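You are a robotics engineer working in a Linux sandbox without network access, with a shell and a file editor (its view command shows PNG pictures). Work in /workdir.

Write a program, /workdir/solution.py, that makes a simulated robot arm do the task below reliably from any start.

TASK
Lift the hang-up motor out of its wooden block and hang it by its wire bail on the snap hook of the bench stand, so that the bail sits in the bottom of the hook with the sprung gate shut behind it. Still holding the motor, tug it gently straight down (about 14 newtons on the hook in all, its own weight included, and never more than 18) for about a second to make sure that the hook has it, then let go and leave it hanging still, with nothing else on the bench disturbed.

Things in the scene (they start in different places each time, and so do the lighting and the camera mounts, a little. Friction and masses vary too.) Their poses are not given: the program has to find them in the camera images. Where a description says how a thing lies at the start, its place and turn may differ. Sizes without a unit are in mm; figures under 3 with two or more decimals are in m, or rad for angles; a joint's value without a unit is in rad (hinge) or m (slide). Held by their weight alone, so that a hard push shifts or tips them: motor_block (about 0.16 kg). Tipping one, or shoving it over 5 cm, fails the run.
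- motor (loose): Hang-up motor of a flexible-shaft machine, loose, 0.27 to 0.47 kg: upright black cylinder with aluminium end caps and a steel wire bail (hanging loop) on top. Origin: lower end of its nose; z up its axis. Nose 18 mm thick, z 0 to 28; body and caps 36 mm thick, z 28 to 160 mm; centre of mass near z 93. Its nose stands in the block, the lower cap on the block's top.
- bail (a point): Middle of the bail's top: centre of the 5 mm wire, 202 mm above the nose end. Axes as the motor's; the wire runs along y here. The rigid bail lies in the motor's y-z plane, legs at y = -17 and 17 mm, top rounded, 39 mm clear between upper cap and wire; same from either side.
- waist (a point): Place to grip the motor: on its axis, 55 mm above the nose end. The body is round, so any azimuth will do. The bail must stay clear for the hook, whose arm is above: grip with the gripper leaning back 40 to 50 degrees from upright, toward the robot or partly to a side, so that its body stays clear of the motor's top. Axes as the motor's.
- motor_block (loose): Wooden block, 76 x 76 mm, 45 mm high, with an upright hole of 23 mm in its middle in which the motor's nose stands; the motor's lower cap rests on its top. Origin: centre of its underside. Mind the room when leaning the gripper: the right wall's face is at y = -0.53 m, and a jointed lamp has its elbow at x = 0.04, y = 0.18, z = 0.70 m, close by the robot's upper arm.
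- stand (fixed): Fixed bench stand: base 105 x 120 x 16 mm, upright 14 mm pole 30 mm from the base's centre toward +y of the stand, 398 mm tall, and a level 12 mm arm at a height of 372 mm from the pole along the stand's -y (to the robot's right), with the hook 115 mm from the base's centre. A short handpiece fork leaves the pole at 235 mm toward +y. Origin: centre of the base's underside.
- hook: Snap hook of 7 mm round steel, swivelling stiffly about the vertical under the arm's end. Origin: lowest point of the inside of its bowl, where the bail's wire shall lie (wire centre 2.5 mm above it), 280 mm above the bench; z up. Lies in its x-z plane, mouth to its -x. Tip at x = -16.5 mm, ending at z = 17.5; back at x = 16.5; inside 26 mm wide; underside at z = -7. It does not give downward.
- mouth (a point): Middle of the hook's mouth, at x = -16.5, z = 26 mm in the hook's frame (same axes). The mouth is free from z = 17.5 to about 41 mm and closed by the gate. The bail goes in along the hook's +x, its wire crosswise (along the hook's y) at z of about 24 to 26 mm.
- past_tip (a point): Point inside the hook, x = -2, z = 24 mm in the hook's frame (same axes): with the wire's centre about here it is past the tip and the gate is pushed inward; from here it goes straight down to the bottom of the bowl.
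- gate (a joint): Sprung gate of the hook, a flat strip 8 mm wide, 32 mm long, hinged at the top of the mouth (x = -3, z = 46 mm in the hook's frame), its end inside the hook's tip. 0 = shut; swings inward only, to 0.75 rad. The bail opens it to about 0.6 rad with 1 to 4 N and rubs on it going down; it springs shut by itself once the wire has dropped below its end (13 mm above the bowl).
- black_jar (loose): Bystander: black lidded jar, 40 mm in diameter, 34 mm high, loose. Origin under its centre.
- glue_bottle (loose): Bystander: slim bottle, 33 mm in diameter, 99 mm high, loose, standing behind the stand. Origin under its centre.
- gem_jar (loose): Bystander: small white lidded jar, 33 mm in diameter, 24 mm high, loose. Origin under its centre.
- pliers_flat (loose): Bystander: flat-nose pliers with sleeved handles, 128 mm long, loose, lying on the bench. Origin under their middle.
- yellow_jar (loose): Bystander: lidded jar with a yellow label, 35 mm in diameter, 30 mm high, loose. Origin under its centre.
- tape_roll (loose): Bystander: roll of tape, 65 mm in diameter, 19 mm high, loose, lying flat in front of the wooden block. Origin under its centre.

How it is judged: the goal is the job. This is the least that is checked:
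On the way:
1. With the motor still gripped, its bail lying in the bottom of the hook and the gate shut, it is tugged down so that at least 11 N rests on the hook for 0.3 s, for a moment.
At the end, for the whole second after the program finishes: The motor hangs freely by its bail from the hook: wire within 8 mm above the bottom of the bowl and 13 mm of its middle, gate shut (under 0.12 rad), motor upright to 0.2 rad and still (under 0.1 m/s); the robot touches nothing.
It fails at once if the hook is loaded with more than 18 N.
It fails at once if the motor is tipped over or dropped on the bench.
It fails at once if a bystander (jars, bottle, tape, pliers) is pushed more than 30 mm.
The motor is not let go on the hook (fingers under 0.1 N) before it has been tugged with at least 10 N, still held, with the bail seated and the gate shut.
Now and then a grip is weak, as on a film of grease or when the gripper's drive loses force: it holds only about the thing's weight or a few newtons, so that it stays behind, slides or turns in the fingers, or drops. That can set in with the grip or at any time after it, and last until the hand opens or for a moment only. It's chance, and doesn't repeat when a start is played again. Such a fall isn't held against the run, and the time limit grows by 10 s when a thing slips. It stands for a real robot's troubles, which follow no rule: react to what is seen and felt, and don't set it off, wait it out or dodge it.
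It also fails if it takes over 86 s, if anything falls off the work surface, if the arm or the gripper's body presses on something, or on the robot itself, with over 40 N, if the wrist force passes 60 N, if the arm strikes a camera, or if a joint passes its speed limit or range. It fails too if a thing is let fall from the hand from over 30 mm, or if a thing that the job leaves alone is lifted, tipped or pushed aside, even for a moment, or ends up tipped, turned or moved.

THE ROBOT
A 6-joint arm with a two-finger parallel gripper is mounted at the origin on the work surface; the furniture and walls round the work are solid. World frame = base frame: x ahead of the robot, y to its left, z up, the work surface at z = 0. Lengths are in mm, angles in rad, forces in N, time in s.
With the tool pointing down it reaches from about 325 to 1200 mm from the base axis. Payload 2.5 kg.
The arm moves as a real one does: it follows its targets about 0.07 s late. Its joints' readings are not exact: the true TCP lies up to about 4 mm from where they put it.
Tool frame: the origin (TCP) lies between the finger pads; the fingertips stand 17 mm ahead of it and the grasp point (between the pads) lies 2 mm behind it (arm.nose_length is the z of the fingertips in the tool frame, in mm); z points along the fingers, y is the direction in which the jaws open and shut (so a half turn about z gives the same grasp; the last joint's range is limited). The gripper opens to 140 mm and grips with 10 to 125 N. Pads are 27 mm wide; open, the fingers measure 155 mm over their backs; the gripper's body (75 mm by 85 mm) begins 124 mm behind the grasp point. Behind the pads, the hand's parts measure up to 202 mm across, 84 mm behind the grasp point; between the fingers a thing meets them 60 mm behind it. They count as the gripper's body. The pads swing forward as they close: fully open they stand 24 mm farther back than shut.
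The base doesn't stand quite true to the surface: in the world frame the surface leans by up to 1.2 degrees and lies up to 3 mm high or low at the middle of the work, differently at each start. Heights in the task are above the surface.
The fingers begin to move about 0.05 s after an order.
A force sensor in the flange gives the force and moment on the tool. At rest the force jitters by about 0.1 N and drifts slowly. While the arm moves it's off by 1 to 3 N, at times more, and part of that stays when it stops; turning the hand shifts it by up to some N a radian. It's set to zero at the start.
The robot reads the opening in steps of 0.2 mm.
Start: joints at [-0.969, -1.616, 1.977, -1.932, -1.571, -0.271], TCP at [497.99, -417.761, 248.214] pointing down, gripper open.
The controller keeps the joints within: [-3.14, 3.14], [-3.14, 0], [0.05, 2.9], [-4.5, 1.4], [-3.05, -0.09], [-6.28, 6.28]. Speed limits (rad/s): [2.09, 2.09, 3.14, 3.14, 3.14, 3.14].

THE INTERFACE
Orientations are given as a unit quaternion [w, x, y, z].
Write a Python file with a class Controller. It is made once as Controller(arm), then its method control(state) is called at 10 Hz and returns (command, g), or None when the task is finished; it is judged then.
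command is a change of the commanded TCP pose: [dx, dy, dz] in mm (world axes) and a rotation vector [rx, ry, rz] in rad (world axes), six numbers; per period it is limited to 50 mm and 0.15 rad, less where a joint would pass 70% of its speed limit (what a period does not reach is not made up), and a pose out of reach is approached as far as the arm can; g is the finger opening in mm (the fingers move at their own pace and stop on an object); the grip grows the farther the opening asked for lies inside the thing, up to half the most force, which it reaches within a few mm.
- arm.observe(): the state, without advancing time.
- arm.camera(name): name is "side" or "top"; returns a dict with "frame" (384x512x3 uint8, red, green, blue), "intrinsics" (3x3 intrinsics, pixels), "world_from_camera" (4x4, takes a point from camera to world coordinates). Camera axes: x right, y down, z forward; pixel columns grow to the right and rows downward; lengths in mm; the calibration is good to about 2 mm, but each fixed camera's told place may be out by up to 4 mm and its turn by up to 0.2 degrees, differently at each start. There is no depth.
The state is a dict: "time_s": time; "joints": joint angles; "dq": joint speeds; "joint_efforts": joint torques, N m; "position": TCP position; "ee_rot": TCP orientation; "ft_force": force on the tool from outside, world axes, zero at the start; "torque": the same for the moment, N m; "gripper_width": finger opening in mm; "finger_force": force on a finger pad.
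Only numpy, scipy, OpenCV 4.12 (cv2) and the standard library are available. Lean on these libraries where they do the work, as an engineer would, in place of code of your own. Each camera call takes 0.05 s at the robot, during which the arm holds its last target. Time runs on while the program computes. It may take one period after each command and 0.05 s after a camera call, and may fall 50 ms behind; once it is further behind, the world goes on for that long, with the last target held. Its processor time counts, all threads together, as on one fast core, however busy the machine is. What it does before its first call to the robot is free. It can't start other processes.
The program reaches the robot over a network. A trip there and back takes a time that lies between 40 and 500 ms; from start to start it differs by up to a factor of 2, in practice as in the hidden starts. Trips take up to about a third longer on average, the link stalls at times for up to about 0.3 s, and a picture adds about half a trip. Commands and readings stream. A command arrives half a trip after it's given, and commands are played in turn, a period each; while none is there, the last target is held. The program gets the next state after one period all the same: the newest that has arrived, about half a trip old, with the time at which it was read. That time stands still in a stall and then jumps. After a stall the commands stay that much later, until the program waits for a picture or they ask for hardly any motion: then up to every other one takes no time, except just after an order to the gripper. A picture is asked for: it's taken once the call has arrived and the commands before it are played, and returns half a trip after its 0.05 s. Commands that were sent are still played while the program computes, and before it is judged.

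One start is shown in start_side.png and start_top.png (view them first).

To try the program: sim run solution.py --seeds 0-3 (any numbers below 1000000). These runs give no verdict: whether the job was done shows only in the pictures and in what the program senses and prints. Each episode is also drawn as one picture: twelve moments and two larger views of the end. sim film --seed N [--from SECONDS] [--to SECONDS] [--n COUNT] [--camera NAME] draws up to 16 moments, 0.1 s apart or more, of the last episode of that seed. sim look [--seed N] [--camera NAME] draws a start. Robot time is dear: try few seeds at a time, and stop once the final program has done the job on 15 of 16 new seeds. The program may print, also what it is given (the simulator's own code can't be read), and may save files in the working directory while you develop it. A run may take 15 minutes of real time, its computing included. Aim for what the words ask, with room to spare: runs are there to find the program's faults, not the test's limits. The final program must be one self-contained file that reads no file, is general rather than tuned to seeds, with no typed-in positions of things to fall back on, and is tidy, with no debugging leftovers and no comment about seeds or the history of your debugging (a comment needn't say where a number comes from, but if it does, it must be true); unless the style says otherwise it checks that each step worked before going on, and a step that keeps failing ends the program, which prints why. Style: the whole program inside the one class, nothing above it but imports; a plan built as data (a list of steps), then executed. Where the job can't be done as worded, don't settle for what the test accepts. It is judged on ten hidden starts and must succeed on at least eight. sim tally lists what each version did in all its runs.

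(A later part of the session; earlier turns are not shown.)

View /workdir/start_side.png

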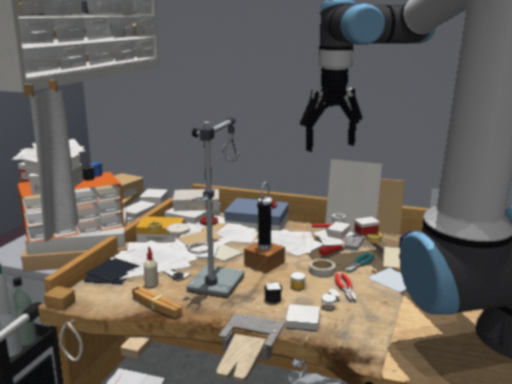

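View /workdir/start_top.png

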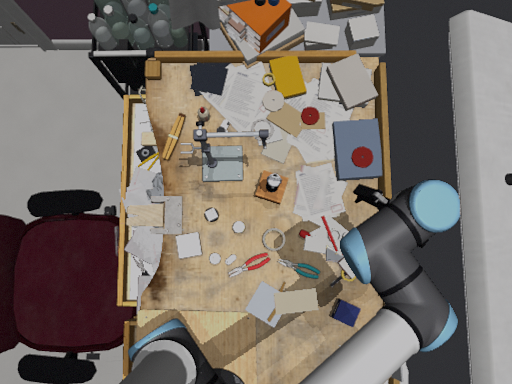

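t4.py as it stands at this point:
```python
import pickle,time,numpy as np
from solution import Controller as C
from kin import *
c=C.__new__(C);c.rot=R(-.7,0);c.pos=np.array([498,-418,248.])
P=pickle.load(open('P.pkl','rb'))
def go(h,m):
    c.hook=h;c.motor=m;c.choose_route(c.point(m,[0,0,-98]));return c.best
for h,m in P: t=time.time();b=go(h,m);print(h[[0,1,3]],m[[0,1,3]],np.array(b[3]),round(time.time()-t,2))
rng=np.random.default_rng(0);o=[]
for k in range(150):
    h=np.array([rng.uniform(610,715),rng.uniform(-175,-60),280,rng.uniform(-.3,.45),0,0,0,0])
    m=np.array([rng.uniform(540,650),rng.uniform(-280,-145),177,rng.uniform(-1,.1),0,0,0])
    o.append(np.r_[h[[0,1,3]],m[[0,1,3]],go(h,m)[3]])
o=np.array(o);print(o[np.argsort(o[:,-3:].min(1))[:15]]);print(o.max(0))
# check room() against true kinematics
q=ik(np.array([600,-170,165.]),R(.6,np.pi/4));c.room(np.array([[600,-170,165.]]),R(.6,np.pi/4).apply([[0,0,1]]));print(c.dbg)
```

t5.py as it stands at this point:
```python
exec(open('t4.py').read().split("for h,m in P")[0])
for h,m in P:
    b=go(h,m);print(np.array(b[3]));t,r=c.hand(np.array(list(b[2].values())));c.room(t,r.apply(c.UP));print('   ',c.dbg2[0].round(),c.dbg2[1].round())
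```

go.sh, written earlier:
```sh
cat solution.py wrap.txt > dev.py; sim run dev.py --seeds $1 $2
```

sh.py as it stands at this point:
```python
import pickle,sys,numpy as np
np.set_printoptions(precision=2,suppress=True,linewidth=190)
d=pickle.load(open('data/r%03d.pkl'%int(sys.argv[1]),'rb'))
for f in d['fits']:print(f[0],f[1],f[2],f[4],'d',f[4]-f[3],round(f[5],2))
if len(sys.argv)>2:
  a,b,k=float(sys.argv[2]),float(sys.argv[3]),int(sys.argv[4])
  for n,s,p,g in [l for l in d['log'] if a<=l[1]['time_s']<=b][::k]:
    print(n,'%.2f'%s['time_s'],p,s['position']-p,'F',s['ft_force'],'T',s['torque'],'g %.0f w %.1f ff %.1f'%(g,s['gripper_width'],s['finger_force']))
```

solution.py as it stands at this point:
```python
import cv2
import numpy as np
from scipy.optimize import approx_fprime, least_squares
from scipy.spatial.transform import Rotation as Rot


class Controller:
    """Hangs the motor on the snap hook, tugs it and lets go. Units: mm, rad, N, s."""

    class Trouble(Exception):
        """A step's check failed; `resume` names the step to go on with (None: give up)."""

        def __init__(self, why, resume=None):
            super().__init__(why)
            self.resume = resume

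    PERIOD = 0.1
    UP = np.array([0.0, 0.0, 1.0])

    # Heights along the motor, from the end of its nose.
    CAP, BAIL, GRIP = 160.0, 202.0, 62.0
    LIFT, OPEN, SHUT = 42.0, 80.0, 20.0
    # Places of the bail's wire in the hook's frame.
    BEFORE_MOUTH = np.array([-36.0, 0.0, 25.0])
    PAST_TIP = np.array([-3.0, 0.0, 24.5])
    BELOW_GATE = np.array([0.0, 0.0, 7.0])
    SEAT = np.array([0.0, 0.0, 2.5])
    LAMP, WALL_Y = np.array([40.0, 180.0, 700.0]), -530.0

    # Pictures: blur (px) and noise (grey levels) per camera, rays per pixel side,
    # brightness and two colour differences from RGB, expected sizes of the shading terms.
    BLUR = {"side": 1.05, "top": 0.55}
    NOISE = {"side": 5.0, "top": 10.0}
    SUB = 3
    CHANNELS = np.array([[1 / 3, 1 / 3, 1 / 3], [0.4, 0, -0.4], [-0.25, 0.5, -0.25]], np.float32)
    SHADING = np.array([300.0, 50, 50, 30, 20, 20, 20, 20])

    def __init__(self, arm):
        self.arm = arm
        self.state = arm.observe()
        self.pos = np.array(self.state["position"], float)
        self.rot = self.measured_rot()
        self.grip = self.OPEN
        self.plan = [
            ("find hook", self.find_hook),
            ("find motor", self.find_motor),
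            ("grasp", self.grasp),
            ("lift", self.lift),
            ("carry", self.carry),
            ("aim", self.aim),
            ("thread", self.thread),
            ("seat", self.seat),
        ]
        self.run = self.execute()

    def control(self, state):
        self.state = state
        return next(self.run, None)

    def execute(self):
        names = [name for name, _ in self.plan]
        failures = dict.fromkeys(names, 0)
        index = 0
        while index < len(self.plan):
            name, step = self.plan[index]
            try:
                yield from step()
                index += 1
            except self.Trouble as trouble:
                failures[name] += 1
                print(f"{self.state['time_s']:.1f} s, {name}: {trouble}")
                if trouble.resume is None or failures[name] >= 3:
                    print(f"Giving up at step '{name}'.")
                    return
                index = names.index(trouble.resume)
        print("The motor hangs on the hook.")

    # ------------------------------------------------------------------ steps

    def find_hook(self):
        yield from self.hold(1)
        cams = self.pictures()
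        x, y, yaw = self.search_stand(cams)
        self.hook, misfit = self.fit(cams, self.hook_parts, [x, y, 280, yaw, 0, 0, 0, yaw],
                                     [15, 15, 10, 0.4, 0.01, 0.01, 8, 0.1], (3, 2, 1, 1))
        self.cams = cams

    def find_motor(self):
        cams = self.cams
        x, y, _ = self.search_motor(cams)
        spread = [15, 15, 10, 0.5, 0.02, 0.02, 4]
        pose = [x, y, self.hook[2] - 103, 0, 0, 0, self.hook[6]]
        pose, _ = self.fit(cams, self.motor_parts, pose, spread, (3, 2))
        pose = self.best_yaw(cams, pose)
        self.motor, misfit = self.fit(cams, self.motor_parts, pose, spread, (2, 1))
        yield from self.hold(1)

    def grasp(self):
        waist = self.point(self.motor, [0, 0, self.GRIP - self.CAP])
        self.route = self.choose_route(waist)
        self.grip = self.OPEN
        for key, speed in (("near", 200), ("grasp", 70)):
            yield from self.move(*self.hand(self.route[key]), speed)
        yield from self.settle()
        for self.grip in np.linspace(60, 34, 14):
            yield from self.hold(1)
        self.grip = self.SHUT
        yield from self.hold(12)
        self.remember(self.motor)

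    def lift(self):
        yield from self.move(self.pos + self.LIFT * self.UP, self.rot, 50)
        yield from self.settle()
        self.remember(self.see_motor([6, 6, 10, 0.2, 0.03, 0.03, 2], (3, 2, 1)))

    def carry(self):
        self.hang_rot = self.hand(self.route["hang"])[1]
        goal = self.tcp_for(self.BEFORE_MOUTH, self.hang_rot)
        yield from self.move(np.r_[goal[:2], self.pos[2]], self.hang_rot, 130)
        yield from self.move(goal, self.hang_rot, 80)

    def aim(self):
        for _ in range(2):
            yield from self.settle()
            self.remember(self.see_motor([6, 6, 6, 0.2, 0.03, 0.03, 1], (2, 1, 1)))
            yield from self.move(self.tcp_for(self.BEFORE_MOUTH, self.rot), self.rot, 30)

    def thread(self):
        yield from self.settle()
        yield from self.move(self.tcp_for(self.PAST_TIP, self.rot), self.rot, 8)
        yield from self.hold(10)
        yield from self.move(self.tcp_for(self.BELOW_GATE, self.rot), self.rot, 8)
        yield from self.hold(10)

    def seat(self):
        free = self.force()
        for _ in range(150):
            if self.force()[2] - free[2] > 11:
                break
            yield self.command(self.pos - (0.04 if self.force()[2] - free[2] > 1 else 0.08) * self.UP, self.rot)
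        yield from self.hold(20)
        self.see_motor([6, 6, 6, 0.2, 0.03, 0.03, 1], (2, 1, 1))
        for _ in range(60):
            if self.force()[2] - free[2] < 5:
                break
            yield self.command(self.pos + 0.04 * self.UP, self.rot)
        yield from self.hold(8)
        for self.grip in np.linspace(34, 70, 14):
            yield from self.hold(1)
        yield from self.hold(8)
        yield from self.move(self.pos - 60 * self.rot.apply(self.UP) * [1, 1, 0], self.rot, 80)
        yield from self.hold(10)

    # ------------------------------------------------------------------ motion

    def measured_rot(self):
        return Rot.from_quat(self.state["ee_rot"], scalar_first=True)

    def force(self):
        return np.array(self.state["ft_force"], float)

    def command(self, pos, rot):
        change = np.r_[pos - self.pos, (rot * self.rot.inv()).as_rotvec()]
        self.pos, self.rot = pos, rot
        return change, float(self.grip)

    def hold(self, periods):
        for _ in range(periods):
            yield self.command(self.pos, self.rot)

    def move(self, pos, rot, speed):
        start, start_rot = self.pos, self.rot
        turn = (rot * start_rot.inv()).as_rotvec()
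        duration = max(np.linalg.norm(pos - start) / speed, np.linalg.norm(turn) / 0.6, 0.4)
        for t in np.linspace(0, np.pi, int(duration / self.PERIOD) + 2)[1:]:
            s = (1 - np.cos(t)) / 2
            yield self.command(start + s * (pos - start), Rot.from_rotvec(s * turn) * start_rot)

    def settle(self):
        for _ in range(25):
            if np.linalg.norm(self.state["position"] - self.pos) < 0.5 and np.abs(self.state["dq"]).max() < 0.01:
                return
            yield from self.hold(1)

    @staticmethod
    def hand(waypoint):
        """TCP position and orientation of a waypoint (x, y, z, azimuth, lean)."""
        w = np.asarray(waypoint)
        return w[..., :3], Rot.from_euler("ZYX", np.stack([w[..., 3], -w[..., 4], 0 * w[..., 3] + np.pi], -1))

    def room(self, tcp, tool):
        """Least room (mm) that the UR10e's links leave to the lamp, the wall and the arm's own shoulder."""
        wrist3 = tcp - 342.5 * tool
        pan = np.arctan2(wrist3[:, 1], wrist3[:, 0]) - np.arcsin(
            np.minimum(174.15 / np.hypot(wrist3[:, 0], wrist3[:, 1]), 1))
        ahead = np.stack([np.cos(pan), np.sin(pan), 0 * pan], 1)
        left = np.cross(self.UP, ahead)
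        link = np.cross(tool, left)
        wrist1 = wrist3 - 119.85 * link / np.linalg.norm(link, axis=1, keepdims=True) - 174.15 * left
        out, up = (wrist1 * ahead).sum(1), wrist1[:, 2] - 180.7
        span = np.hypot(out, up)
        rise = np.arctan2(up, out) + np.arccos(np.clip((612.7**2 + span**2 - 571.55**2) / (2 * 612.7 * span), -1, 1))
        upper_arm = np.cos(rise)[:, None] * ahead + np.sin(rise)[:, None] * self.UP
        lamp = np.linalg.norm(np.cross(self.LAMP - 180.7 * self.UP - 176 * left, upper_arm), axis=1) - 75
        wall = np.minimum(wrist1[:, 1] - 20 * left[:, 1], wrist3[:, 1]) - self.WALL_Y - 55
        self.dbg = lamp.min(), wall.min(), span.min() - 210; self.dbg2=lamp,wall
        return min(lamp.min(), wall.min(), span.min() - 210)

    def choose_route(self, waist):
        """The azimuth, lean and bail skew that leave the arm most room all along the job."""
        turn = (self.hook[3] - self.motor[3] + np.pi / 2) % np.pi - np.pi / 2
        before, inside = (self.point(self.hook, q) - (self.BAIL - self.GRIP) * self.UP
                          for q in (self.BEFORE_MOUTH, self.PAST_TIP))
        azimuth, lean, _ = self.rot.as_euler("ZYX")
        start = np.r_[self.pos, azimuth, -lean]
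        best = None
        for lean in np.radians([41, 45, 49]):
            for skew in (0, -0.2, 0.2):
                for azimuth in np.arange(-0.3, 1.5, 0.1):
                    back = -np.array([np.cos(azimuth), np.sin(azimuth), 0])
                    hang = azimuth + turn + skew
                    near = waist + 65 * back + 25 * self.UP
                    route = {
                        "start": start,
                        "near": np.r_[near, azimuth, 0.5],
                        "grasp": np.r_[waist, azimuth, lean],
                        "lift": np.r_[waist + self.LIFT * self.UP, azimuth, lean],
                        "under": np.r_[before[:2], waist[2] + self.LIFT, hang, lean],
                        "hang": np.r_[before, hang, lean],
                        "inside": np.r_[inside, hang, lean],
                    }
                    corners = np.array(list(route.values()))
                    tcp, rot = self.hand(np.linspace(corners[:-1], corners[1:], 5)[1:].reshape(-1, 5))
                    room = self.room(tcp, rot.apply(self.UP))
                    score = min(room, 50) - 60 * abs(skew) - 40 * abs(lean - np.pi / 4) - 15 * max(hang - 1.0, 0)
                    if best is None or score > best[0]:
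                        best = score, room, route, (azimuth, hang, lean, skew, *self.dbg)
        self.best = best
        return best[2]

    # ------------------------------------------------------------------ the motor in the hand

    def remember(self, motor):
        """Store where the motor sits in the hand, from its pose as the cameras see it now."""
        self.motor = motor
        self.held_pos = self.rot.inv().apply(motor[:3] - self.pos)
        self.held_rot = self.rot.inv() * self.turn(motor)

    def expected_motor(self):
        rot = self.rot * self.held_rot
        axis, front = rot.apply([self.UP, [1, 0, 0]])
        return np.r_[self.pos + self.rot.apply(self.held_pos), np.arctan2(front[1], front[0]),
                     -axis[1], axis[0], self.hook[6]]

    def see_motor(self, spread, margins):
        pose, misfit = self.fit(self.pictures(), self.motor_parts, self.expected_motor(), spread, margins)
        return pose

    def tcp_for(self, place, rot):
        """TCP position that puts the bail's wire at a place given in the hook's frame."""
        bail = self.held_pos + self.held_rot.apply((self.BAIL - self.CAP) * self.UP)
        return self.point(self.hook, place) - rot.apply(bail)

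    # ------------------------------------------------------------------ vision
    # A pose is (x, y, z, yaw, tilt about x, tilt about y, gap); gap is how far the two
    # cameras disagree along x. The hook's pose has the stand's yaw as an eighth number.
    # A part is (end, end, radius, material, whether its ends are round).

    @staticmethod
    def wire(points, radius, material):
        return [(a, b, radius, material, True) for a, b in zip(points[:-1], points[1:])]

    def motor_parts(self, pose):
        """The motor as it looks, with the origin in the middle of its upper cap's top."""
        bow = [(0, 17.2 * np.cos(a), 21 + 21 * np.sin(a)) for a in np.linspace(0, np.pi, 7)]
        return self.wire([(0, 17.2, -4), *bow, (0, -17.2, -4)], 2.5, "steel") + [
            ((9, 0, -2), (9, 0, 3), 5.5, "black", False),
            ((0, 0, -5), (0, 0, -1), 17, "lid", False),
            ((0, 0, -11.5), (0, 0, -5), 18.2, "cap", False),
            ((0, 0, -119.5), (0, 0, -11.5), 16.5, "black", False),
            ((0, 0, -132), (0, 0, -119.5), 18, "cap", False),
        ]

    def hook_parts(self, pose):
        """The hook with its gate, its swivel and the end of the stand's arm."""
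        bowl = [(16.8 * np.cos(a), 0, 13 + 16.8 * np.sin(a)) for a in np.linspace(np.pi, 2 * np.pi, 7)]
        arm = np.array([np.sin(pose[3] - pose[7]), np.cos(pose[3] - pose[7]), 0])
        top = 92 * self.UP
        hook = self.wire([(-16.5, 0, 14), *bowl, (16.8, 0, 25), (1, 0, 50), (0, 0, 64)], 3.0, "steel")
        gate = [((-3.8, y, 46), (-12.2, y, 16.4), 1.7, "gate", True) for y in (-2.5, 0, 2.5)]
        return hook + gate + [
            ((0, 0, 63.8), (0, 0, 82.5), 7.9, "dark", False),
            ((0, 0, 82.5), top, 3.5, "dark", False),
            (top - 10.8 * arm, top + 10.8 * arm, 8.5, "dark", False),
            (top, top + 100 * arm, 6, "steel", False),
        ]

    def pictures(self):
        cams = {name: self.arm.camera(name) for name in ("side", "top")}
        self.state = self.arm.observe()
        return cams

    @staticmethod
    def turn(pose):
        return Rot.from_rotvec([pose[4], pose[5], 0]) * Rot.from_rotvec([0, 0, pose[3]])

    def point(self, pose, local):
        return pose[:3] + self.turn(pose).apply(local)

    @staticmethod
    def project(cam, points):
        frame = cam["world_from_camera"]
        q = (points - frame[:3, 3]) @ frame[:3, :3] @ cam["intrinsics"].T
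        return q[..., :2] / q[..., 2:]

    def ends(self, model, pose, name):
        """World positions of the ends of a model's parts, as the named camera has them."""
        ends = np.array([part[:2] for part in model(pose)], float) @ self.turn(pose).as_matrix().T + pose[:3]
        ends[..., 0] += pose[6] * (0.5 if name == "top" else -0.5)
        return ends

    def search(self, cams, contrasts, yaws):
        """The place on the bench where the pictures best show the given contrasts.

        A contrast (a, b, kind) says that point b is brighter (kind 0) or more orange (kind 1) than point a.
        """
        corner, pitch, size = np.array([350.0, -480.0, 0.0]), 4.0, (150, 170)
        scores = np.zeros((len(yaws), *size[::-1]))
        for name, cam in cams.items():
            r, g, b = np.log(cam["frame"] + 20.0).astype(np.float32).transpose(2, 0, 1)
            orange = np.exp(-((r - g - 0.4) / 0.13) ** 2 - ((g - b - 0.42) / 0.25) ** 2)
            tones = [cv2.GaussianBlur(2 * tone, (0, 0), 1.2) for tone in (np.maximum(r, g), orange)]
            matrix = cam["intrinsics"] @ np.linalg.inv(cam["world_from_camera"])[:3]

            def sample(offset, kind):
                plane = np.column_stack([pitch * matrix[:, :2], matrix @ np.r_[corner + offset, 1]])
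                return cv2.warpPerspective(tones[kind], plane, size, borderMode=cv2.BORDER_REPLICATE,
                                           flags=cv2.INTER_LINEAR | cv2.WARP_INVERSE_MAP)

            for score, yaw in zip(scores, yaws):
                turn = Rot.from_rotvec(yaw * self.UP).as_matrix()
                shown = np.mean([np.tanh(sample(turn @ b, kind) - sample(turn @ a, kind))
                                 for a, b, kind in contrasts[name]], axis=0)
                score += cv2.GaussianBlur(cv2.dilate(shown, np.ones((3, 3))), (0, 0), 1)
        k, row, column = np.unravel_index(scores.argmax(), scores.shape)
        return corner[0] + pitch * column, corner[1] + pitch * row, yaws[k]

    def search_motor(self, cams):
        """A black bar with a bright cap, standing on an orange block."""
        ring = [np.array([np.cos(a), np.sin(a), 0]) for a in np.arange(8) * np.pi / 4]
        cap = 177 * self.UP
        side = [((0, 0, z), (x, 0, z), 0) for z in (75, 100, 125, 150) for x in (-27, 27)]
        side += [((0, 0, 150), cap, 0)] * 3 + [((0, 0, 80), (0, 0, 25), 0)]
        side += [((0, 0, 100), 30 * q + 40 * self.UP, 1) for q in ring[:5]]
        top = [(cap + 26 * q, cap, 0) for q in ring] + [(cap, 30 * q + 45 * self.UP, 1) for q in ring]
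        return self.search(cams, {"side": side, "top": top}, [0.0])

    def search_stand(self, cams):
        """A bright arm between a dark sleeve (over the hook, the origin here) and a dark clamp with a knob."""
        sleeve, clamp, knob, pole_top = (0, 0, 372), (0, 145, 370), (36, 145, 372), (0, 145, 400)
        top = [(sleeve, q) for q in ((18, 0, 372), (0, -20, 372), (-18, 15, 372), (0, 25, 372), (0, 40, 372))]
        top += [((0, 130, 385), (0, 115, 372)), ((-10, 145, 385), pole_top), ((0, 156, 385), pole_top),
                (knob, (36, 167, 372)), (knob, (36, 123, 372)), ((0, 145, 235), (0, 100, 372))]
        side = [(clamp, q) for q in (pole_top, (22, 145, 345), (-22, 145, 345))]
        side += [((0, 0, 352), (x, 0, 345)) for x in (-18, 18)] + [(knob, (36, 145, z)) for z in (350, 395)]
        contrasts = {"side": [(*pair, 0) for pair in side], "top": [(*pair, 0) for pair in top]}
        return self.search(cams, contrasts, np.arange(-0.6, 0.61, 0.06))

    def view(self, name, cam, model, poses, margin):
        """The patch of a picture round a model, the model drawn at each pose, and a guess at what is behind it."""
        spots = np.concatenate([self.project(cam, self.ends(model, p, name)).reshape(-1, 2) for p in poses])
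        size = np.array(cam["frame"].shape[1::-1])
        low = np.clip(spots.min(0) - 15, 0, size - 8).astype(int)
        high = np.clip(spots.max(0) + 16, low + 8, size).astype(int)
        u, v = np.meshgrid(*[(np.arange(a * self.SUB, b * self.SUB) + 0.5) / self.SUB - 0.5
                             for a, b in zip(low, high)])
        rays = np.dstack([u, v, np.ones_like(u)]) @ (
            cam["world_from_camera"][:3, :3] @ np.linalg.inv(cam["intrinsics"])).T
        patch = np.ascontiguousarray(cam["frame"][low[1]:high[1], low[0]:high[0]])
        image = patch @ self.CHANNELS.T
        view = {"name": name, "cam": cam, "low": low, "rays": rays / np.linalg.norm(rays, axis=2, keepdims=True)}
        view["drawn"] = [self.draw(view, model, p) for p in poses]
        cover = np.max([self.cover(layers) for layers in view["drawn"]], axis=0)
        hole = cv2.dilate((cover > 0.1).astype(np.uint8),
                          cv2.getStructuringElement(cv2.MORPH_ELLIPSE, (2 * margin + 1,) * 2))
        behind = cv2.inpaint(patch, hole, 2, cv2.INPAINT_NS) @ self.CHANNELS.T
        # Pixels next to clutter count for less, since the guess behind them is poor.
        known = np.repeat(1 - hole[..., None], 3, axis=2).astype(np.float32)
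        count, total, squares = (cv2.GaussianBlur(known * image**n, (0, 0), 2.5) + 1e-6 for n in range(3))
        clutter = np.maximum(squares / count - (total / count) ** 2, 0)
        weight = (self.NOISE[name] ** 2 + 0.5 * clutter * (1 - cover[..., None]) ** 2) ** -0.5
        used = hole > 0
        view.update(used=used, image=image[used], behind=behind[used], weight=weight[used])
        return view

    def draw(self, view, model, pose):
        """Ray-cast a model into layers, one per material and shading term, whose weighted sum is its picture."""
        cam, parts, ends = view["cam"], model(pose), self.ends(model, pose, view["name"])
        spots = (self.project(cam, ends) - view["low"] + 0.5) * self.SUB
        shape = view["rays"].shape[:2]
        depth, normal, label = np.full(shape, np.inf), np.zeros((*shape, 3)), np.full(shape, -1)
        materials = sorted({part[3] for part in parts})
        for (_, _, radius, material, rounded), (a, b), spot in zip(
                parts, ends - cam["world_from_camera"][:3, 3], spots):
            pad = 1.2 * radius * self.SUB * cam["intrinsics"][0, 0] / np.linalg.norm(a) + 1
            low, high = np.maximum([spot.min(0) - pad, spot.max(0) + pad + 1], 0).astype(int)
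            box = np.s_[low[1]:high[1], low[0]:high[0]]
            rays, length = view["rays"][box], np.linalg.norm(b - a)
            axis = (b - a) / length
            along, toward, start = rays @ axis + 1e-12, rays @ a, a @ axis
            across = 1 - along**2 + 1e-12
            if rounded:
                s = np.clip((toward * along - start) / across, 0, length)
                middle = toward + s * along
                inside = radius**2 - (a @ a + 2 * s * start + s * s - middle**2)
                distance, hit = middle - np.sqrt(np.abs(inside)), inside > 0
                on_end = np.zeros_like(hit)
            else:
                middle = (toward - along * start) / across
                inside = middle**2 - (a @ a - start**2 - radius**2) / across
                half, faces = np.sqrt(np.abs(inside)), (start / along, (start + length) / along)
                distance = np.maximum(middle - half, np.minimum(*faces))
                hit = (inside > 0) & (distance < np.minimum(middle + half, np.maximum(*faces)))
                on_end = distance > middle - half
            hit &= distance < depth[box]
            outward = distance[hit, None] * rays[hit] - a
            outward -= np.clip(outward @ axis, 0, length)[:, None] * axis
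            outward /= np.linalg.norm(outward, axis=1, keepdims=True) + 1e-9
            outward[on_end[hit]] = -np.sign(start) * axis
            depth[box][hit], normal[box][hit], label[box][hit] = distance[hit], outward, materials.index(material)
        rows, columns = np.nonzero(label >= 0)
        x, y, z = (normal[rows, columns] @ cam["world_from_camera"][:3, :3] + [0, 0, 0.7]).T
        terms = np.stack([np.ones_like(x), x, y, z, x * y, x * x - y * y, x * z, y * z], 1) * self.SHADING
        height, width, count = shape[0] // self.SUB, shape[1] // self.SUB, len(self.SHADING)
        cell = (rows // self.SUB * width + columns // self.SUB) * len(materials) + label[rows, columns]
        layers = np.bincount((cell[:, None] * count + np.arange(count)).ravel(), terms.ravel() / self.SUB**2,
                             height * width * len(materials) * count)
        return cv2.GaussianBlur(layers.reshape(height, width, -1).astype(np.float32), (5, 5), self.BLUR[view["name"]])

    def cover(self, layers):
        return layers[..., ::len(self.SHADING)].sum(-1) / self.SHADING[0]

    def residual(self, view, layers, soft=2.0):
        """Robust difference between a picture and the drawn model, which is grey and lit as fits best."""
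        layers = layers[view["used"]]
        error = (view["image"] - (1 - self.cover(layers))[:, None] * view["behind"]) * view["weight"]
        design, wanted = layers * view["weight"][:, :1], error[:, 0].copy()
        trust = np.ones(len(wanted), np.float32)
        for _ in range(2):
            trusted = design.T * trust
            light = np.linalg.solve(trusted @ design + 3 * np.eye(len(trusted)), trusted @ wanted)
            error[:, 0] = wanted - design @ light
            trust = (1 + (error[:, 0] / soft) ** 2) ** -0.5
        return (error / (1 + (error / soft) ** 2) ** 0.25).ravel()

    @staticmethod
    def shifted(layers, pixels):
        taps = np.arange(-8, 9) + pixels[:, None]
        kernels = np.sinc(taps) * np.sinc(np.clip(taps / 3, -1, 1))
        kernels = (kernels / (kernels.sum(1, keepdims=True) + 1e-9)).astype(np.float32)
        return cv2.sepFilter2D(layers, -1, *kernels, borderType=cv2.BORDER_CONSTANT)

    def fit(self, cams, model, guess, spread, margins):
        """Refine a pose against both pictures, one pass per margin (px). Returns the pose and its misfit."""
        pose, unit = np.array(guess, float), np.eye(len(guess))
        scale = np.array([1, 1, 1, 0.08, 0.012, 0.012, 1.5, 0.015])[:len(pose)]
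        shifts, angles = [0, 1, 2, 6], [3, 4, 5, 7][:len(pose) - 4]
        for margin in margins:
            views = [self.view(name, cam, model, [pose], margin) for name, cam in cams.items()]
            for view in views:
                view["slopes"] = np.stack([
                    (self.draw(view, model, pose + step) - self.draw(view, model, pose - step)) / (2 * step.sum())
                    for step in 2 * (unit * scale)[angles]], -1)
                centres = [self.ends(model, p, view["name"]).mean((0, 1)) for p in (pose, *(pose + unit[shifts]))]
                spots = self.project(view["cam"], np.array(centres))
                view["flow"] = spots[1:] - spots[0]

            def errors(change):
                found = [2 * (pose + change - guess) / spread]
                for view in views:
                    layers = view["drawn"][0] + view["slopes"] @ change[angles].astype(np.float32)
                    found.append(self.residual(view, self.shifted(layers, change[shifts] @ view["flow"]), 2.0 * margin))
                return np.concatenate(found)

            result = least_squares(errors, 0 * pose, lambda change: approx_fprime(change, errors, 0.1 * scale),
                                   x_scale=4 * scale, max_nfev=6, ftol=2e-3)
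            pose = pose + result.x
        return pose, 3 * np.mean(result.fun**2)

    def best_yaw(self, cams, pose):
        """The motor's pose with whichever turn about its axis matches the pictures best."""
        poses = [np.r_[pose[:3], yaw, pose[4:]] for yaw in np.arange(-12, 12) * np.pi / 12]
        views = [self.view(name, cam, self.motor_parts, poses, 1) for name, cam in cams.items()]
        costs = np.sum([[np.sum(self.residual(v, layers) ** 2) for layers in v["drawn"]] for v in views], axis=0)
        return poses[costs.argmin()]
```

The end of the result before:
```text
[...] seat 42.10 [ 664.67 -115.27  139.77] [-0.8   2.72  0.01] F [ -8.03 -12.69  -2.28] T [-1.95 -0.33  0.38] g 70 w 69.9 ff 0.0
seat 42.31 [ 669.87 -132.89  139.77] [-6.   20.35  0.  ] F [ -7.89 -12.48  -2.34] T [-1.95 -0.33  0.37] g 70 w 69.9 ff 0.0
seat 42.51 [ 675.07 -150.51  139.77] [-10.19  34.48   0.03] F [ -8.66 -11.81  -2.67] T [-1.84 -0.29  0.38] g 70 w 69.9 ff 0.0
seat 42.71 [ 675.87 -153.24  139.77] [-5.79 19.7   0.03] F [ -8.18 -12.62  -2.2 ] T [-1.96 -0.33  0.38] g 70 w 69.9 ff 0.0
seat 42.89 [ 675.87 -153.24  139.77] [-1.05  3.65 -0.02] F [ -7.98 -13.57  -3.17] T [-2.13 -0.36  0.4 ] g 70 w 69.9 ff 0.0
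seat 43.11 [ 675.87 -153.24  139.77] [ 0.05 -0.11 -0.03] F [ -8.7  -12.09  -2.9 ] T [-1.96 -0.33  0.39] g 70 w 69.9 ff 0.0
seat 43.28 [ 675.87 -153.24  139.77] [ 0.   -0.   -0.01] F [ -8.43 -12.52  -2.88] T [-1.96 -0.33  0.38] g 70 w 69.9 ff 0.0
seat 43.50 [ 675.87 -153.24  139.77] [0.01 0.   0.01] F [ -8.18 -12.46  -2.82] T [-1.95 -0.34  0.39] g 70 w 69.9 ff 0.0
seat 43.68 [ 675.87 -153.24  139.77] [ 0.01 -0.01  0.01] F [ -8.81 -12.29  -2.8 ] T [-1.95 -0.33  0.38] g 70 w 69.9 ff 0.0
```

```bash
cd /workdir; cat > ov.py <<'E'
import pickle,sys,cv2,numpy as np
from solution import Controller as C
c=C.__new__(C)
def tile(cams,model,p,k=5):
    o=[]
    for n,cam in cams.items():
        u,v=c.project(cam,p[:3]+[0,0,-20 if n=='side' and len(p)==7 else 30]).round().astype(int);h=48 if n=='side' else 16;w=24;kk=k if n=='side' else k
        a=cv2.getRectSubPix(cam['frame'],(2*w,2*h),(u-.5,v-.5));a=(255*(a/255.)**.7).astype(np.uint8);a=cv2.resize(a,None,fx=kk,fy=kk,interpolation=cv2.INTER_CUBIC)
        for e in (c.project(cam,c.ends(model,p,n))-[u-w,v-h]+.5)*kk-.5:
            cv2.line(a,*[tuple((q*16).astype(int)) for q in e],(0,255,0),1,cv2.LINE_AA,4)
        o.append(a)
    return np.vstack(o)
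if __name__=='__main__':
  rows=[]
  for r in sys.argv[1:]:
    d=pickle.load(open('data/r%03d.pkl'%int(r),'rb'));T=[]
    last={}
    for f in d['fits']: last[(f[1],f[2])]=f
    for f in last.values():
        t=tile(d['pics'][f[1]][2],getattr(c,f[2]),f[4]);cv2.putText(t,'%s %s %.1f'%(r,f[0],f[5]),(2,14),0,.5,(255,255,0));T.append(t)
    T=T[-8:];rows.append(np.hstack(T+[T[0]*0]*(8-len(T))))
  cv2.imwrite('v0.png',np.vstack(rows)[...,::-1])
E
python3 ov.py 0
```

View /workdir/v0.png

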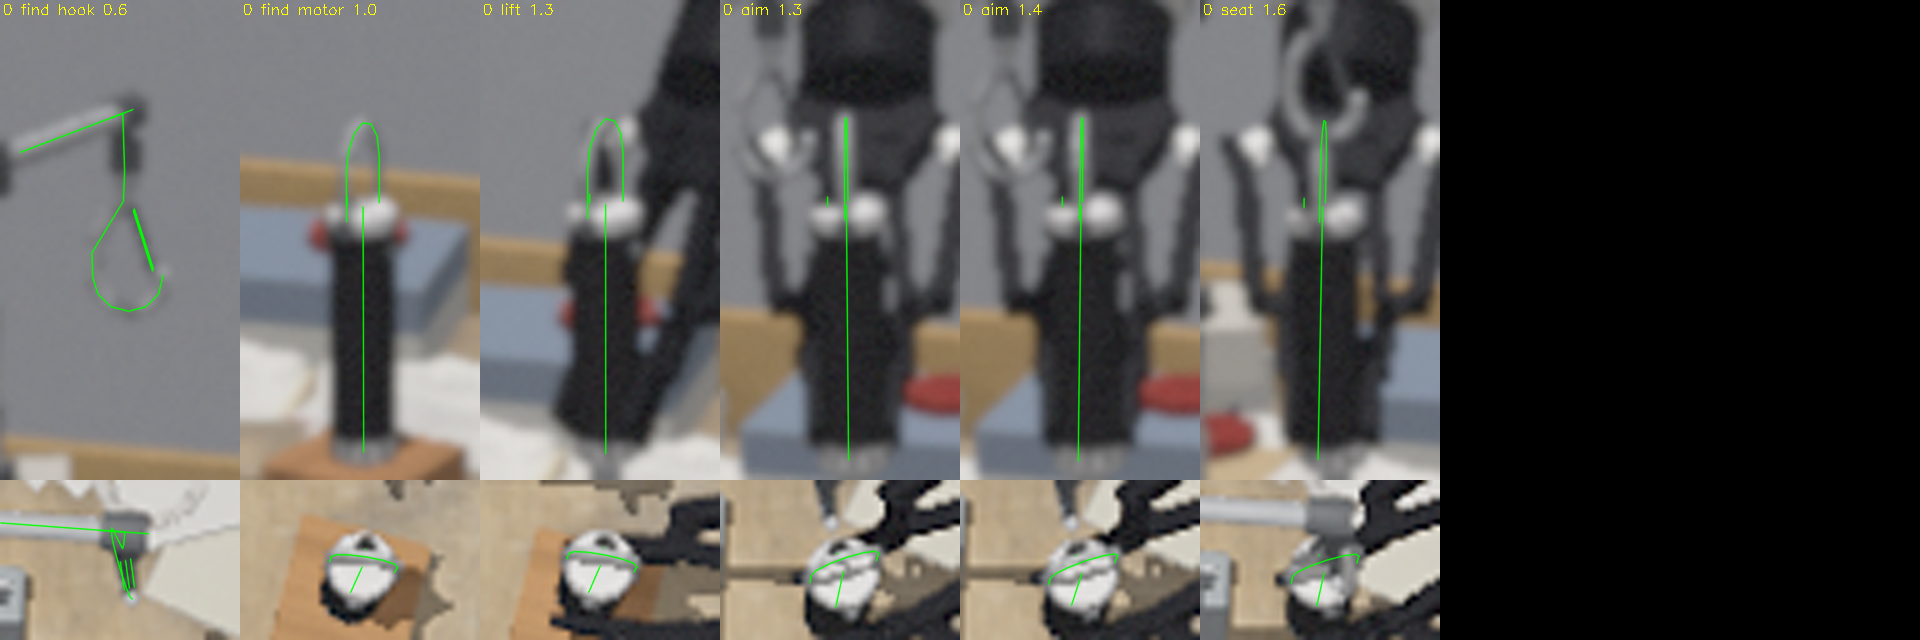

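```bash
cd /workdir; python3 - <<'E'
s=open('solution.py').read()
s=s.replace('''            ("seat", self.seat),
''','''            ("seat", self.seat),
            ("tug", self.tug),
            ("let go", self.let_go),
''')
a=s.index("    def grasp(self)");b=s.index("    # ------------------------------------------------------------------ motion")
s=s[:a]+'''    def grasp(self):
        waist = self.point(self.motor, [0, 0, self.GRIP - self.CAP])
        self.route = self.choose_route(waist)
        self.grip = self.OPEN
        for key, speed in (("turned", 200), ("near", 170), ("grasp", 70)):
            yield from self.move(*self.hand(self.route[key]), speed)
        yield from self.settle()
        yield from self.squeeze()
        self.remember(self.motor)

    def lift(self):
        yield from self.move(self.pos + self.LIFT * self.UP, self.rot, 45)
        yield from self.settle()
        yield from self.check_grip()

    def check_grip(self):
        expected = self.expected_motor()
        motor = self.see_motor([6, 6, 10, 0.2, 0.015, 0.015, 0.3], (3, 2, 1))
        self.remember(motor)
        if abs(motor[2] - expected[2]) > 4 or self.state["finger_force"] < 30:
            yield from self.hold(10)
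            self.pictures()
            raise self.Trouble("slip")

    def carry(self):
        rot = self.hand(self.route["hang"])[1]
        goal = self.tcp_for(self.BEFORE_MOUTH, rot)
        yield from self.move(np.r_[goal[:2], self.pos[2]], rot, 110)
        yield from self.move(goal, rot, 60)

    def aim(self):
        yield from self.settle()
        yield from self.check_grip()
        yield from self.move(self.tcp_for(self.AT_MOUTH, self.rot), self.rot, 15)
        yield from self.settle()
        self.free = yield from self.mean_force()

    def thread(self):
        for place in (self.PAST_TIP, self.BELOW_GATE):
            if not (yield from self.creep(self.tcp_for(place, self.rot), 2.0, 6.5)):
                self.pictures()
                raise self.Trouble("blocked")
        yield from self.settle()

    def seat(self):
        self.free = yield from self.mean_force()
        touched = yield from self.creep(self.tcp_for(self.SEAT - 5 * self.UP, self.rot), 0.8, 2.5)
        yield from self.settle(1.2)
        print("seat", touched, self.wire_place())

    def tug(self):
        for _ in range(10):
            load = (yield from self.mean_force()) - self.free
            print("tug", load, self.wire_place())
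            if load[2] > self.TUG - 1:
                break
            yield from self.nudge(np.r_[np.clip(load[:2] / 15, -0.3, 0.3), (load[2] - self.TUG - 0.5) / 13])
        else:
            self.pictures()
            raise self.Trouble("no tug")
        yield from self.hold(4)

    def let_go(self):
        yield from self.nudge(1.1 * self.UP)
        for self.grip in np.r_[np.linspace(32, 42, 10), np.linspace(46, self.OPEN, 6)]:
            yield from self.hold(1)
        yield from self.hold(3)
        hanging = self.expected_motor()
        back = -self.rot.apply(self.UP) * [1, 1, 0]
        yield from self.move(self.pos + 55 * back / np.linalg.norm(back), self.rot, 60)
        yield from self.settle()
        self.fit(self.pictures(), self.motor_parts, hanging, [6, 6, 6, 0.2, 0.03, 0.03, 0.3], (2, 1))

'''+s[b:]
a=s.index("    def settle(self)");b=s.index("    @staticmethod\n    def hand(")
s=s[:a]+'''    def settle(self, within=0.6):
        for _ in range(25):
            if np.linalg.norm(self.state["position"] - self.pos) < within and np.abs(self.state["dq"]).max() < 0.01:
                return
            yield from self.hold(1)

    def mean_force(self, count=4):
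        """The mean of the next few distinct force readings."""
        readings = {}
        while len(readings) < count:
            yield from self.hold(1)
            readings[self.state["time_s"]] = self.force()
        return np.mean(list(readings.values()), axis=0)

    def creep(self, goal, lead, limit):
        """Move straight to a goal, never commanding more than `lead` beyond where the arm was last seen,
        so that a late reading cannot cause a hard push. Returns False if the force passes `limit` first."""
        length = np.linalg.norm(goal - self.pos)
        way = (goal - self.pos) / length
        for _ in range(200):
            if np.linalg.norm(self.force() - self.free) > limit:
                return False
            left = (goal - self.pos) @ way
            if left < 1e-3:
                return True
            step = min(left, lead / 3, lead - (self.pos - self.state["position"]) @ way)
            yield self.command(self.pos + max(step, 0) * way, self.rot)
        return False

    def nudge(self, step):
        """Make a small move in contact and wait until the readings show all of it."""
        before, way = np.array(self.state["position"]), step / np.linalg.norm(step)
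        for _ in range(3):
            yield self.command(self.pos + step / 3, self.rot)
        seen = {}
        for _ in range(20):
            yield from self.hold(1)
            seen[self.state["time_s"]] = (self.state["position"] - before) @ way
            *_, earlier, latest = 0, *seen.values()
            if latest > 0.2 * np.linalg.norm(step) and latest - earlier < 0.02:
                return

    def squeeze(self):
        """Close the fingers gently and wait for the full grip."""
        for self.grip in np.r_[np.linspace(58, 32, 12), self.SHUT]:
            yield from self.hold(1)
        for _ in range(15):
            if self.state["finger_force"] > 50:
                return
            yield from self.hold(1)

'''+s[b:]
s=s.replace('''    PAST_TIP = np.array([-3.0, 0.0, 24.5])
    BELOW_GATE = np.array([0.0, 0.0, 7.0])''','''    AT_MOUTH = np.array([-26.0, 0.0, 25.0])
    PAST_TIP = np.array([-3.5, 0.0, 24.5])
    BELOW_GATE = np.array([0.0, 0.0, 6.5])
    TUG = 14.0''')
s=s.replace('''"start": start,''','''"start": start,
                        "turned": np.r_[near[0] + 40, start[1] + 15, 165, azimuth, 0.1],''')
s=s.replace("np.linalg.norm(turn) / 0.6","np.linalg.norm(turn) / 0.75")
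s=s.replace('''    def tcp_for(''','''    def wire_place(self):
        """Where the bail's wire is in the hook's frame, going by the arm's readings."""
        bail = self.held_pos + self.held_rot.apply((self.BAIL - self.CAP) * self.UP)
        return self.turn(self.hook).inv().apply(self.state["position"] + self.rot.apply(bail) - self.hook[:3])

    def tcp_for(''')
open('solution.py','w').write(s)
E
export OMP_NUM_THREADS=1 OPENBLAS_NUM_THREADS=1; python3 t4.py
```

```text
[ 666.08 -109.8     0.29] [ 580.01 -203.36   -0.37] [  0.7    1.36   0.79   0.    30.86  27.98 209.98] 0.06
[ 667.42 -115.92    0.26] [ 587.12 -151.05   -0.13] [  0.8    1.19   0.79   0.    18.5   21.54 205.06] 0.05
[ 688.51 -103.91    0.17] [ 556.83 -209.72   -0.91] [  0.7    1.78   0.79   0.    35.93  33.35 196.85] 0.05
[ 613.08 -106.15    0.16] [ 566.2  -270.1    -0.09] [  0.6    1.05   0.86   0.2   34.2   34.18 219.79] 0.05
[ 635.97 -168.46    0.2 ] [ 577.64 -209.24   -0.93] [  0.6    1.53   0.72  -0.2   23.33  20.27 191.53] 0.05
[ 682.65 -119.06    0.08] [ 589.85 -212.68   -0.78] [  0.6    1.46   0.79   0.    32.1   28.34 192.32] 0.05
[710.53 -99.49   0.38] [ 643.81 -268.18   -0.78] [  0.1    1.26   0.79   0.    30.06  31.61 157.58] 0.05
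[687.2  -66.     0.02] [ 588.96 -232.7    -0.26] [  0.7    0.98   0.86   0.    32.31  24.66 232.11] 0.04
[654.34 -97.95  -0.1 ] [ 614.17 -153.05   -0.08] [  0.9    0.87   0.79   0.    10.27  11.65 229.86] 0.04
[ 623.04 -136.72   -0.01] [ 549.73 -193.21   -0.07] [  0.9    0.96   0.86   0.    38.45  27.89 248.3 ] 0.05
[[ 611.27 -119.45   -0.16  646.88 -158.81    0.06    1.1     0.88    0.86    0.      6.74   -3.18  215.21]
 [ 652.68  -70.35   -0.27  630.5  -223.92   -0.09    1.1     0.92    0.86    0.      1.74   -0.36  221.94]
 [ 619.74 -108.44   -0.15  628.9  -214.01    0.09    1.1     0.86    0.86    0.      0.45    0.79  207.03]
 [ 707.38  -63.69   -0.29  635.   -147.54    0.05    1.      0.66    0.86    0.      7.28    2.74  183.2 ]
 [ 688.16  -77.03   -0.2   617.42 -169.15    0.08    1.1     0.82    0.79    0.      4.74    3.41  231.54]
 [ 654.49 -107.58   -0.21  642.71 -187.65   -0.09    0.9     0.79    0.86    0.      6.77    4.42  204.3 ]
 [ 628.94  -86.11   -0.29  602.05 -254.18   -0.16    1.      1.07    0.79    0.2     7.51   10.49  262.37]
 [ 638.74  -67.13   -0.28  560.33 -247.34   -0.19    1.1     1.21    0.79    0.2    24.75   10.59  300.25]
 [ 694.2   -68.79   -0.1   599.28 -220.23    0.02    1.      0.88    0.79    0.     12.34   11.17  247.69]
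 [ 700.03 -171.14    0.25  559.32 -163.47   -0.4     0.8     1.45    0.72    0.     14.18   11.32  202.36]
 [ 611.05 -133.02   -0.24  611.79 -243.03   -0.23    0.9     0.89    0.86    0.     15.15   11.68  224.42]
 [ 665.43  -76.87   -0.17  592.27 -201.36   -0.15    1.      0.99    0.79    0.     12.83   12.9   261.55]
 [ 619.95 -174.44   -0.06  648.98 -244.27   -0.09    0.6     0.63    0.86    0.     13.36   13.57  180.87]
 [ 714.13  -69.29   -0.08  629.59 -267.89    0.      0.7     0.61    0.86    0.     14.07   14.61  182.46]
 [ 656.24  -65.22    0.07  586.78 -196.27    0.09    1.      0.98    0.86    0.     17.01   14.28  246.97]]
[ 714.37  -60.54    0.45  649.44 -146.66    0.09    1.2     2.22    0.86    0.2    43.07   41.77  300.25]
(np.float64(4.816010525958035), np.float64(165.67869466699085), np.float64(212.0554899709216))
```

```bash
cd /workdir; export OMP_NUM_THREADS=1 OPENBLAS_NUM_THREADS=1; sed -i 's/np.r_\[near\[0\] + 40, start\[1\] + 15, 165, azimuth, 0.1\]/np.r_[waist[0] + 20, waist[1] - 135, 150, azimuth, 0.1]/' solution.py; python3 t4.py; python3 t5.py
```

```text
[ 666.08 -109.8     0.29] [ 580.01 -203.36   -0.37] [  0.8    1.46   0.79   0.    35.47  48.92 239.2 ] 0.05
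[ 667.42 -115.92    0.26] [ 587.12 -151.05   -0.13] [  0.9    1.29   0.79   0.    26.93  63.63 234.34] 0.05
[ 688.51 -103.91    0.17] [ 556.83 -209.72   -0.91] [  0.7    1.78   0.79   0.    34.03  33.35 196.85] 0.05
[ 613.08 -106.15    0.16] [ 566.2  -270.1    -0.09] [  0.8    1.05   0.79   0.    18.94  19.07 269.02] 0.05
[ 635.97 -168.46    0.2 ] [ 577.64 -209.24   -0.93] [  0.6    1.53   0.72  -0.2   23.33  20.27 191.53] 0.05
[ 682.65 -119.06    0.08] [ 589.85 -212.68   -0.78] [  0.7    1.56   0.72   0.    38.2   50.65 226.62] 0.05
[710.53 -99.49   0.38] [ 643.81 -268.18   -0.78] [  0.1    1.26   0.79   0.    30.06  21.73 157.58] 0.05
[687.2  -66.     0.02] [ 588.96 -232.7    -0.26] [  0.9    1.18   0.79   0.    41.63  42.21 294.15] 0.04
[654.34 -97.95  -0.1 ] [ 614.17 -153.05   -0.08] [  1.1    1.07   0.79   0.    31.3   65.87 287.88] 0.03
[ 623.04 -136.72   -0.01] [ 549.73 -193.21   -0.07] [  1.     1.06   0.79   0.    31.07  62.48 275.38] 0.04
[[ 628.94  -86.11   -0.29  602.05 -254.18   -0.16    1.      1.07    0.79    0.2     7.51   12.81  262.37]
 [ 692.87 -110.96   -0.13  601.35 -278.36   -0.22    0.6     0.68    0.79    0.     10.94    8.68  215.38]
 [ 714.13  -69.29   -0.08  629.59 -267.89    0.      0.6     0.51    0.86    0.      8.99   10.38  159.66]
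 [ 660.33 -111.86   -0.08  590.22 -273.83   -0.11    0.8     0.83    0.79    0.      9.39    9.77  233.36]
 [ 638.74  -67.13   -0.28  560.33 -247.34   -0.19    1.1     1.21    0.79    0.2    24.75   10.59  300.25]
 [ 700.03 -171.14    0.25  559.32 -163.47   -0.4     0.8     1.45    0.72    0.     14.18   11.32  202.36]
 [ 705.29  -88.45    0.07  632.82 -279.48   -0.27    0.2     0.54    0.86    0.     13.64   11.47  158.7 ]
 [ 628.61 -130.37   -0.25  619.85 -268.15   -0.57    0.6     0.91    0.79    0.     12.33   12.4   244.17]
 [ 653.54  -90.53    0.23  642.53 -264.48   -0.2     0.5     0.93    0.79    0.     14.36   12.87  238.51]
 [ 623.07 -104.13   -0.1   582.37 -256.53   -0.16    1.      1.07    0.79    0.     19.19   14.68  271.06]
 [ 670.9  -153.02    0.43  551.82 -218.97   -0.57    0.6     1.6     0.72    0.     22.32   15.73  182.97]
 [ 611.05 -133.02   -0.24  611.79 -243.03   -0.23    1.      0.99    0.79    0.     17.07   19.69  255.97]
 [ 635.96  -86.15    0.27  633.06 -261.55   -0.18    0.5     0.95    0.86    0.     18.03   17.3   220.52]
 [ 622.8  -166.21    0.1   558.23 -171.03   -0.98    1.      2.08    0.72    0.     27.65   17.67  259.68]
 [ 652.68  -70.35   -0.27  630.5  -223.92   -0.09    1.      1.02    0.86    0.2    17.69   19.52  253.58]]
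[ 714.37  -60.54    0.45  649.44 -146.66    0.09    1.4     2.32    0.86    0.2    46.19   66.88  317.89]
(np.float64(4.816010525958035), np.float64(165.67869466699085), np.float64(212.0554899709216))
[  0.8    1.46   0.79   0.    35.47  48.92 239.2 ]
    [ 35.  73.  45. 104.  70. 132. 112. 122.] [ 46.  69. 108.  99.  99.  49.  49.  51.]
[  0.9    1.29   0.79   0.    26.93  63.63 234.34]
    [ 35.  49.  33.  94.  59. 118.  94. 105.] [ 46. 105. 132. 124. 124.  64.  64.  64.]
[  0.7    1.78   0.79   0.    34.03  33.35 196.85]
    [ 35.  64.  36. 100.  62. 176. 156. 169.] [ 46.  72. 119. 111. 111.  37.  37.  37.]
[  0.8    1.05   0.79   0.    18.94  19.07 269.02]
    [ 35. 109.  90. 144. 113.  48.  19.  32.] [ 46.  19.  42.  32.  32. 126. 126. 121.]
[  0.6    1.53   0.72  -0.2   23.33  20.27 191.53]
    [ 35.  72.  23.  78.  40. 140. 121. 132.] [ 46.  69. 137. 139. 139.  21.  21.  20.]
[  0.7    1.56   0.72   0.    38.2   50.65 226.62]
    [ 35.  82.  46.  96.  61. 137. 116. 131.] [ 46.  62. 117. 120. 120.  54.  54.  51.]
[  0.1    1.26   0.79   0.    30.06  21.73 157.58]
    [ 35. 129.  30. 142.  93. 126. 102. 112.] [ 46.  22. 169. 167. 167.  68.  68.  72.]
[  0.9    1.18   0.79   0.    41.63  42.21 294.15]
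    [ 35.  97.  86. 139. 109.  79.  50.  68.] [ 46.  42.  66.  56.  56. 121. 121. 115.]
[  1.1    1.07   0.79   0.    31.3   65.87 287.88]
    [ 35.  69.  80. 133. 103.  69.  40.  60.] [ 46.  92.  88.  76.  76. 125. 125. 114.]
[  1.     1.06   0.79   0.    31.07  62.48 275.38]
    [ 35.  58.  55. 109.  79.  66.  40.  56.] [ 46.  78.  88.  77.  77. 102. 102.  93.]
```

```bash
cd /workdir; sed -i 's/near = waist + 65 \* back + 25 \* self.UP/near = waist + 65 * back + 15 * self.UP/' solution.py; sh go.sh 1-8
```

```text
seed 1: ran (32.36 s, 3.23 s of it while the program computed)
  peaks (forces smoothed over 0.04 s; joint_speed as a share of its limit): {'wrist_N': 10.3, 'joint_speed': 0.33}
  printed:
    data/r004.pkl
    seat False [-0.1   0.07  4.32]
    tug [-0.56 -0.28  6.1 ] [ 0.09 -0.12  4.02]
    tug [-1.22 -0.49 12.26] [ 0.27 -0.33  3.74]
    tug [-1.05 -0.44 13.82] [ 0.26 -0.39  3.69]
    The motor hangs on the hook.
    ['find hook 0.0', 'find motor 0.5', 'grasp 2.5', 'lift 8.0', 'carry 10.0', 'aim 12.2', 'thread 14.6', 'seat 21.9', 'tug 23.4', 'let go 26.0']
seed 2: ran (37.07 s, 3.52 s of it while the program computed)
  peaks (forces smoothed over 0.04 s; joint_speed as a share of its limit): {'wrist_N': 11.19, 'joint_speed': 0.33}
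  printed:
    data/r001.pkl
    seat False [-0.08  0.03  3.12]
    tug [-0.65 -0.06  8.58] [ 0.17 -0.08  2.81]
    tug [-1.28 -0.08 15.03] [ 0.28 -0.15  2.64]
    The motor hangs on the hook.
    ['find hook 0.0', 'find motor 0.8', 'grasp 2.8', 'lift 8.4', 'carry 10.6', 'aim 13.5', 'thread 16.6', 'seat 26.1', 'tug 28.3', 'let go 30.2']
seed 3: ran (34.97 s, 3.39 s of it while the program computed)
  peaks (forces smoothed over 0.04 s; joint_speed as a share of its limit): {'wrist_N': 9.41, 'joint_speed': 0.34}
  printed:
    data/r002.pkl
    seat False [-0.07  0.04  2.78]
    tug [ 0.43 -0.7   6.11] [ 0.17 -0.17  2.45]
    tug [ 0.58 -1.05 11.08] [ 0.43 -0.43  2.14]
    tug [ 0.25 -1.21 13.08] [ 0.57 -0.58  2.01]
    The motor hangs on the hook.
    ['find hook 0.0', 'find motor 0.6', 'grasp 2.7', 'lift 8.4', 'carry 10.3', 'aim 13.2', 'thread 16.0', 'seat 23.7', 'tug 25.7', 'let go 28.6']
seed 4: ran (36.05 s, 3.4 s of it while the program computed)
  peaks (forces smoothed over 0.04 s; joint_speed as a share of its limit): {'wrist_N': 9.99, 'joint_speed': 0.34}
  printed:
    data/r003.pkl
    seat False [-0.1   0.06  5.02]
    tug [-0.54 -0.73  7.68] [ 0.13 -0.15  4.63]
    tug [-1.4  -0.79 13.89] [ 0.24 -0.31  4.41]
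    The motor hangs on the hook.
    ['find hook 0.0', 'find motor 0.6', 'grasp 2.8', 'lift 8.4', 'carry 10.3', 'aim 13.0', 'thread 15.9', 'seat 24.2', 'tug 25.4', 'let go 27.3']
seed 5: ran (33.16 s, 3.02 s of it while the program computed)
  peaks (forces smoothed over 0.04 s; joint_speed as a share of its limit): {'wrist_N': 10.9, 'joint_speed': 0.31}
  printed:
    data/r005.pkl
    seat False [-0.11  0.06  3.31]
    tug [-1.21  0.1   7.01] [ 0.15 -0.04  3.03]
    tug [-2.25  0.22 13.73] [ 0.31 -0.12  2.82]
    The motor hangs on the hook.
    ['find hook 0.0', 'find motor 0.7', 'grasp 2.8', 'lift 8.4', 'carry 10.5', 'aim 12.7', 'thread 15.5', 'seat 23.2', 'tug 25.0', 'let go 26.9']
seed 6: ran (13.37 s, 2.85 s of it while the program computed)
  peaks (forces smoothed over 0.04 s; joint_speed as a share of its limit): {'wrist_N': 3.86, 'joint_speed': 0.29}
  printed:
    data/r006.pkl
    12.0 s, lift: slip
    Giving up at step 'lift'.
    ['find hook 0.0', 'find motor 0.6', 'grasp 3.0', 'lift 7.9']
seed 7: ran (34.43 s, 3.71 s of it while the program computed)
  peaks (forces smoothed over 0.04 s; joint_speed as a share of its limit): {'wrist_N': 9.23, 'joint_speed': 0.33}
  printed:
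    data/r007.pkl
    seat False [-0.13  0.04  3.17]
    tug [-0.02  0.06  7.23] [ 0.23 -0.07  2.82]
    tug [-1.21  0.37 13.38] [ 0.49 -0.14  2.64]
    The motor hangs on the hook.
    ['find hook 0.0', 'find motor 0.6', 'grasp 3.2', 'lift 8.9', 'carry 10.8', 'aim 13.8', 'thread 16.6', 'seat 24.5', 'tug 26.4', 'let go 28.2']
seed 8: ran (34.3 s, 2.84 s of it while the program computed)
  peaks (forces smoothed over 0.04 s; joint_speed as a share of its limit): {'wrist_N': 9.79, 'joint_speed': 0.33}
  printed:
    data/r008.pkl
    seat False [-0.13  0.09  4.39]
    tug [-0.82 -0.27  6.1 ] [ 0.11 -0.11  4.01]
    tug [-1.98 -0.44 11.97] [ 0.31 -0.3   3.72]
    tug [-1.68 -0.62 13.22] [ 0.27 -0.39  3.64]
    The motor hangs on the hook.
    ['find hook 0.0', 'find motor 0.6', 'grasp 2.2', 'lift 8.2', 'carry 10.2', 'aim 12.2', 'thread 15.2', 'seat 23.5', 'tug 24.9', 'let go 28.0']
seed 1 drawn, picture: /workdir/pics/film_19_1.png
seed 2 drawn, picture: /workdir/pics/film_19_2.png
seed 3 drawn, picture: /workdir/pics/film_19_3.png
seed 4 drawn, picture: /workdir/pics/film_19_4.png
seed 5 drawn, picture: /workdir/pics/film_19_5.png
seed 6 drawn, picture: /workdir/pics/film_19_6.png
seed 7 drawn, picture: /workdir/pics/film_19_7.png
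seed 8 drawn, picture: /workdir/pics/film_19_8.png
8 run
```

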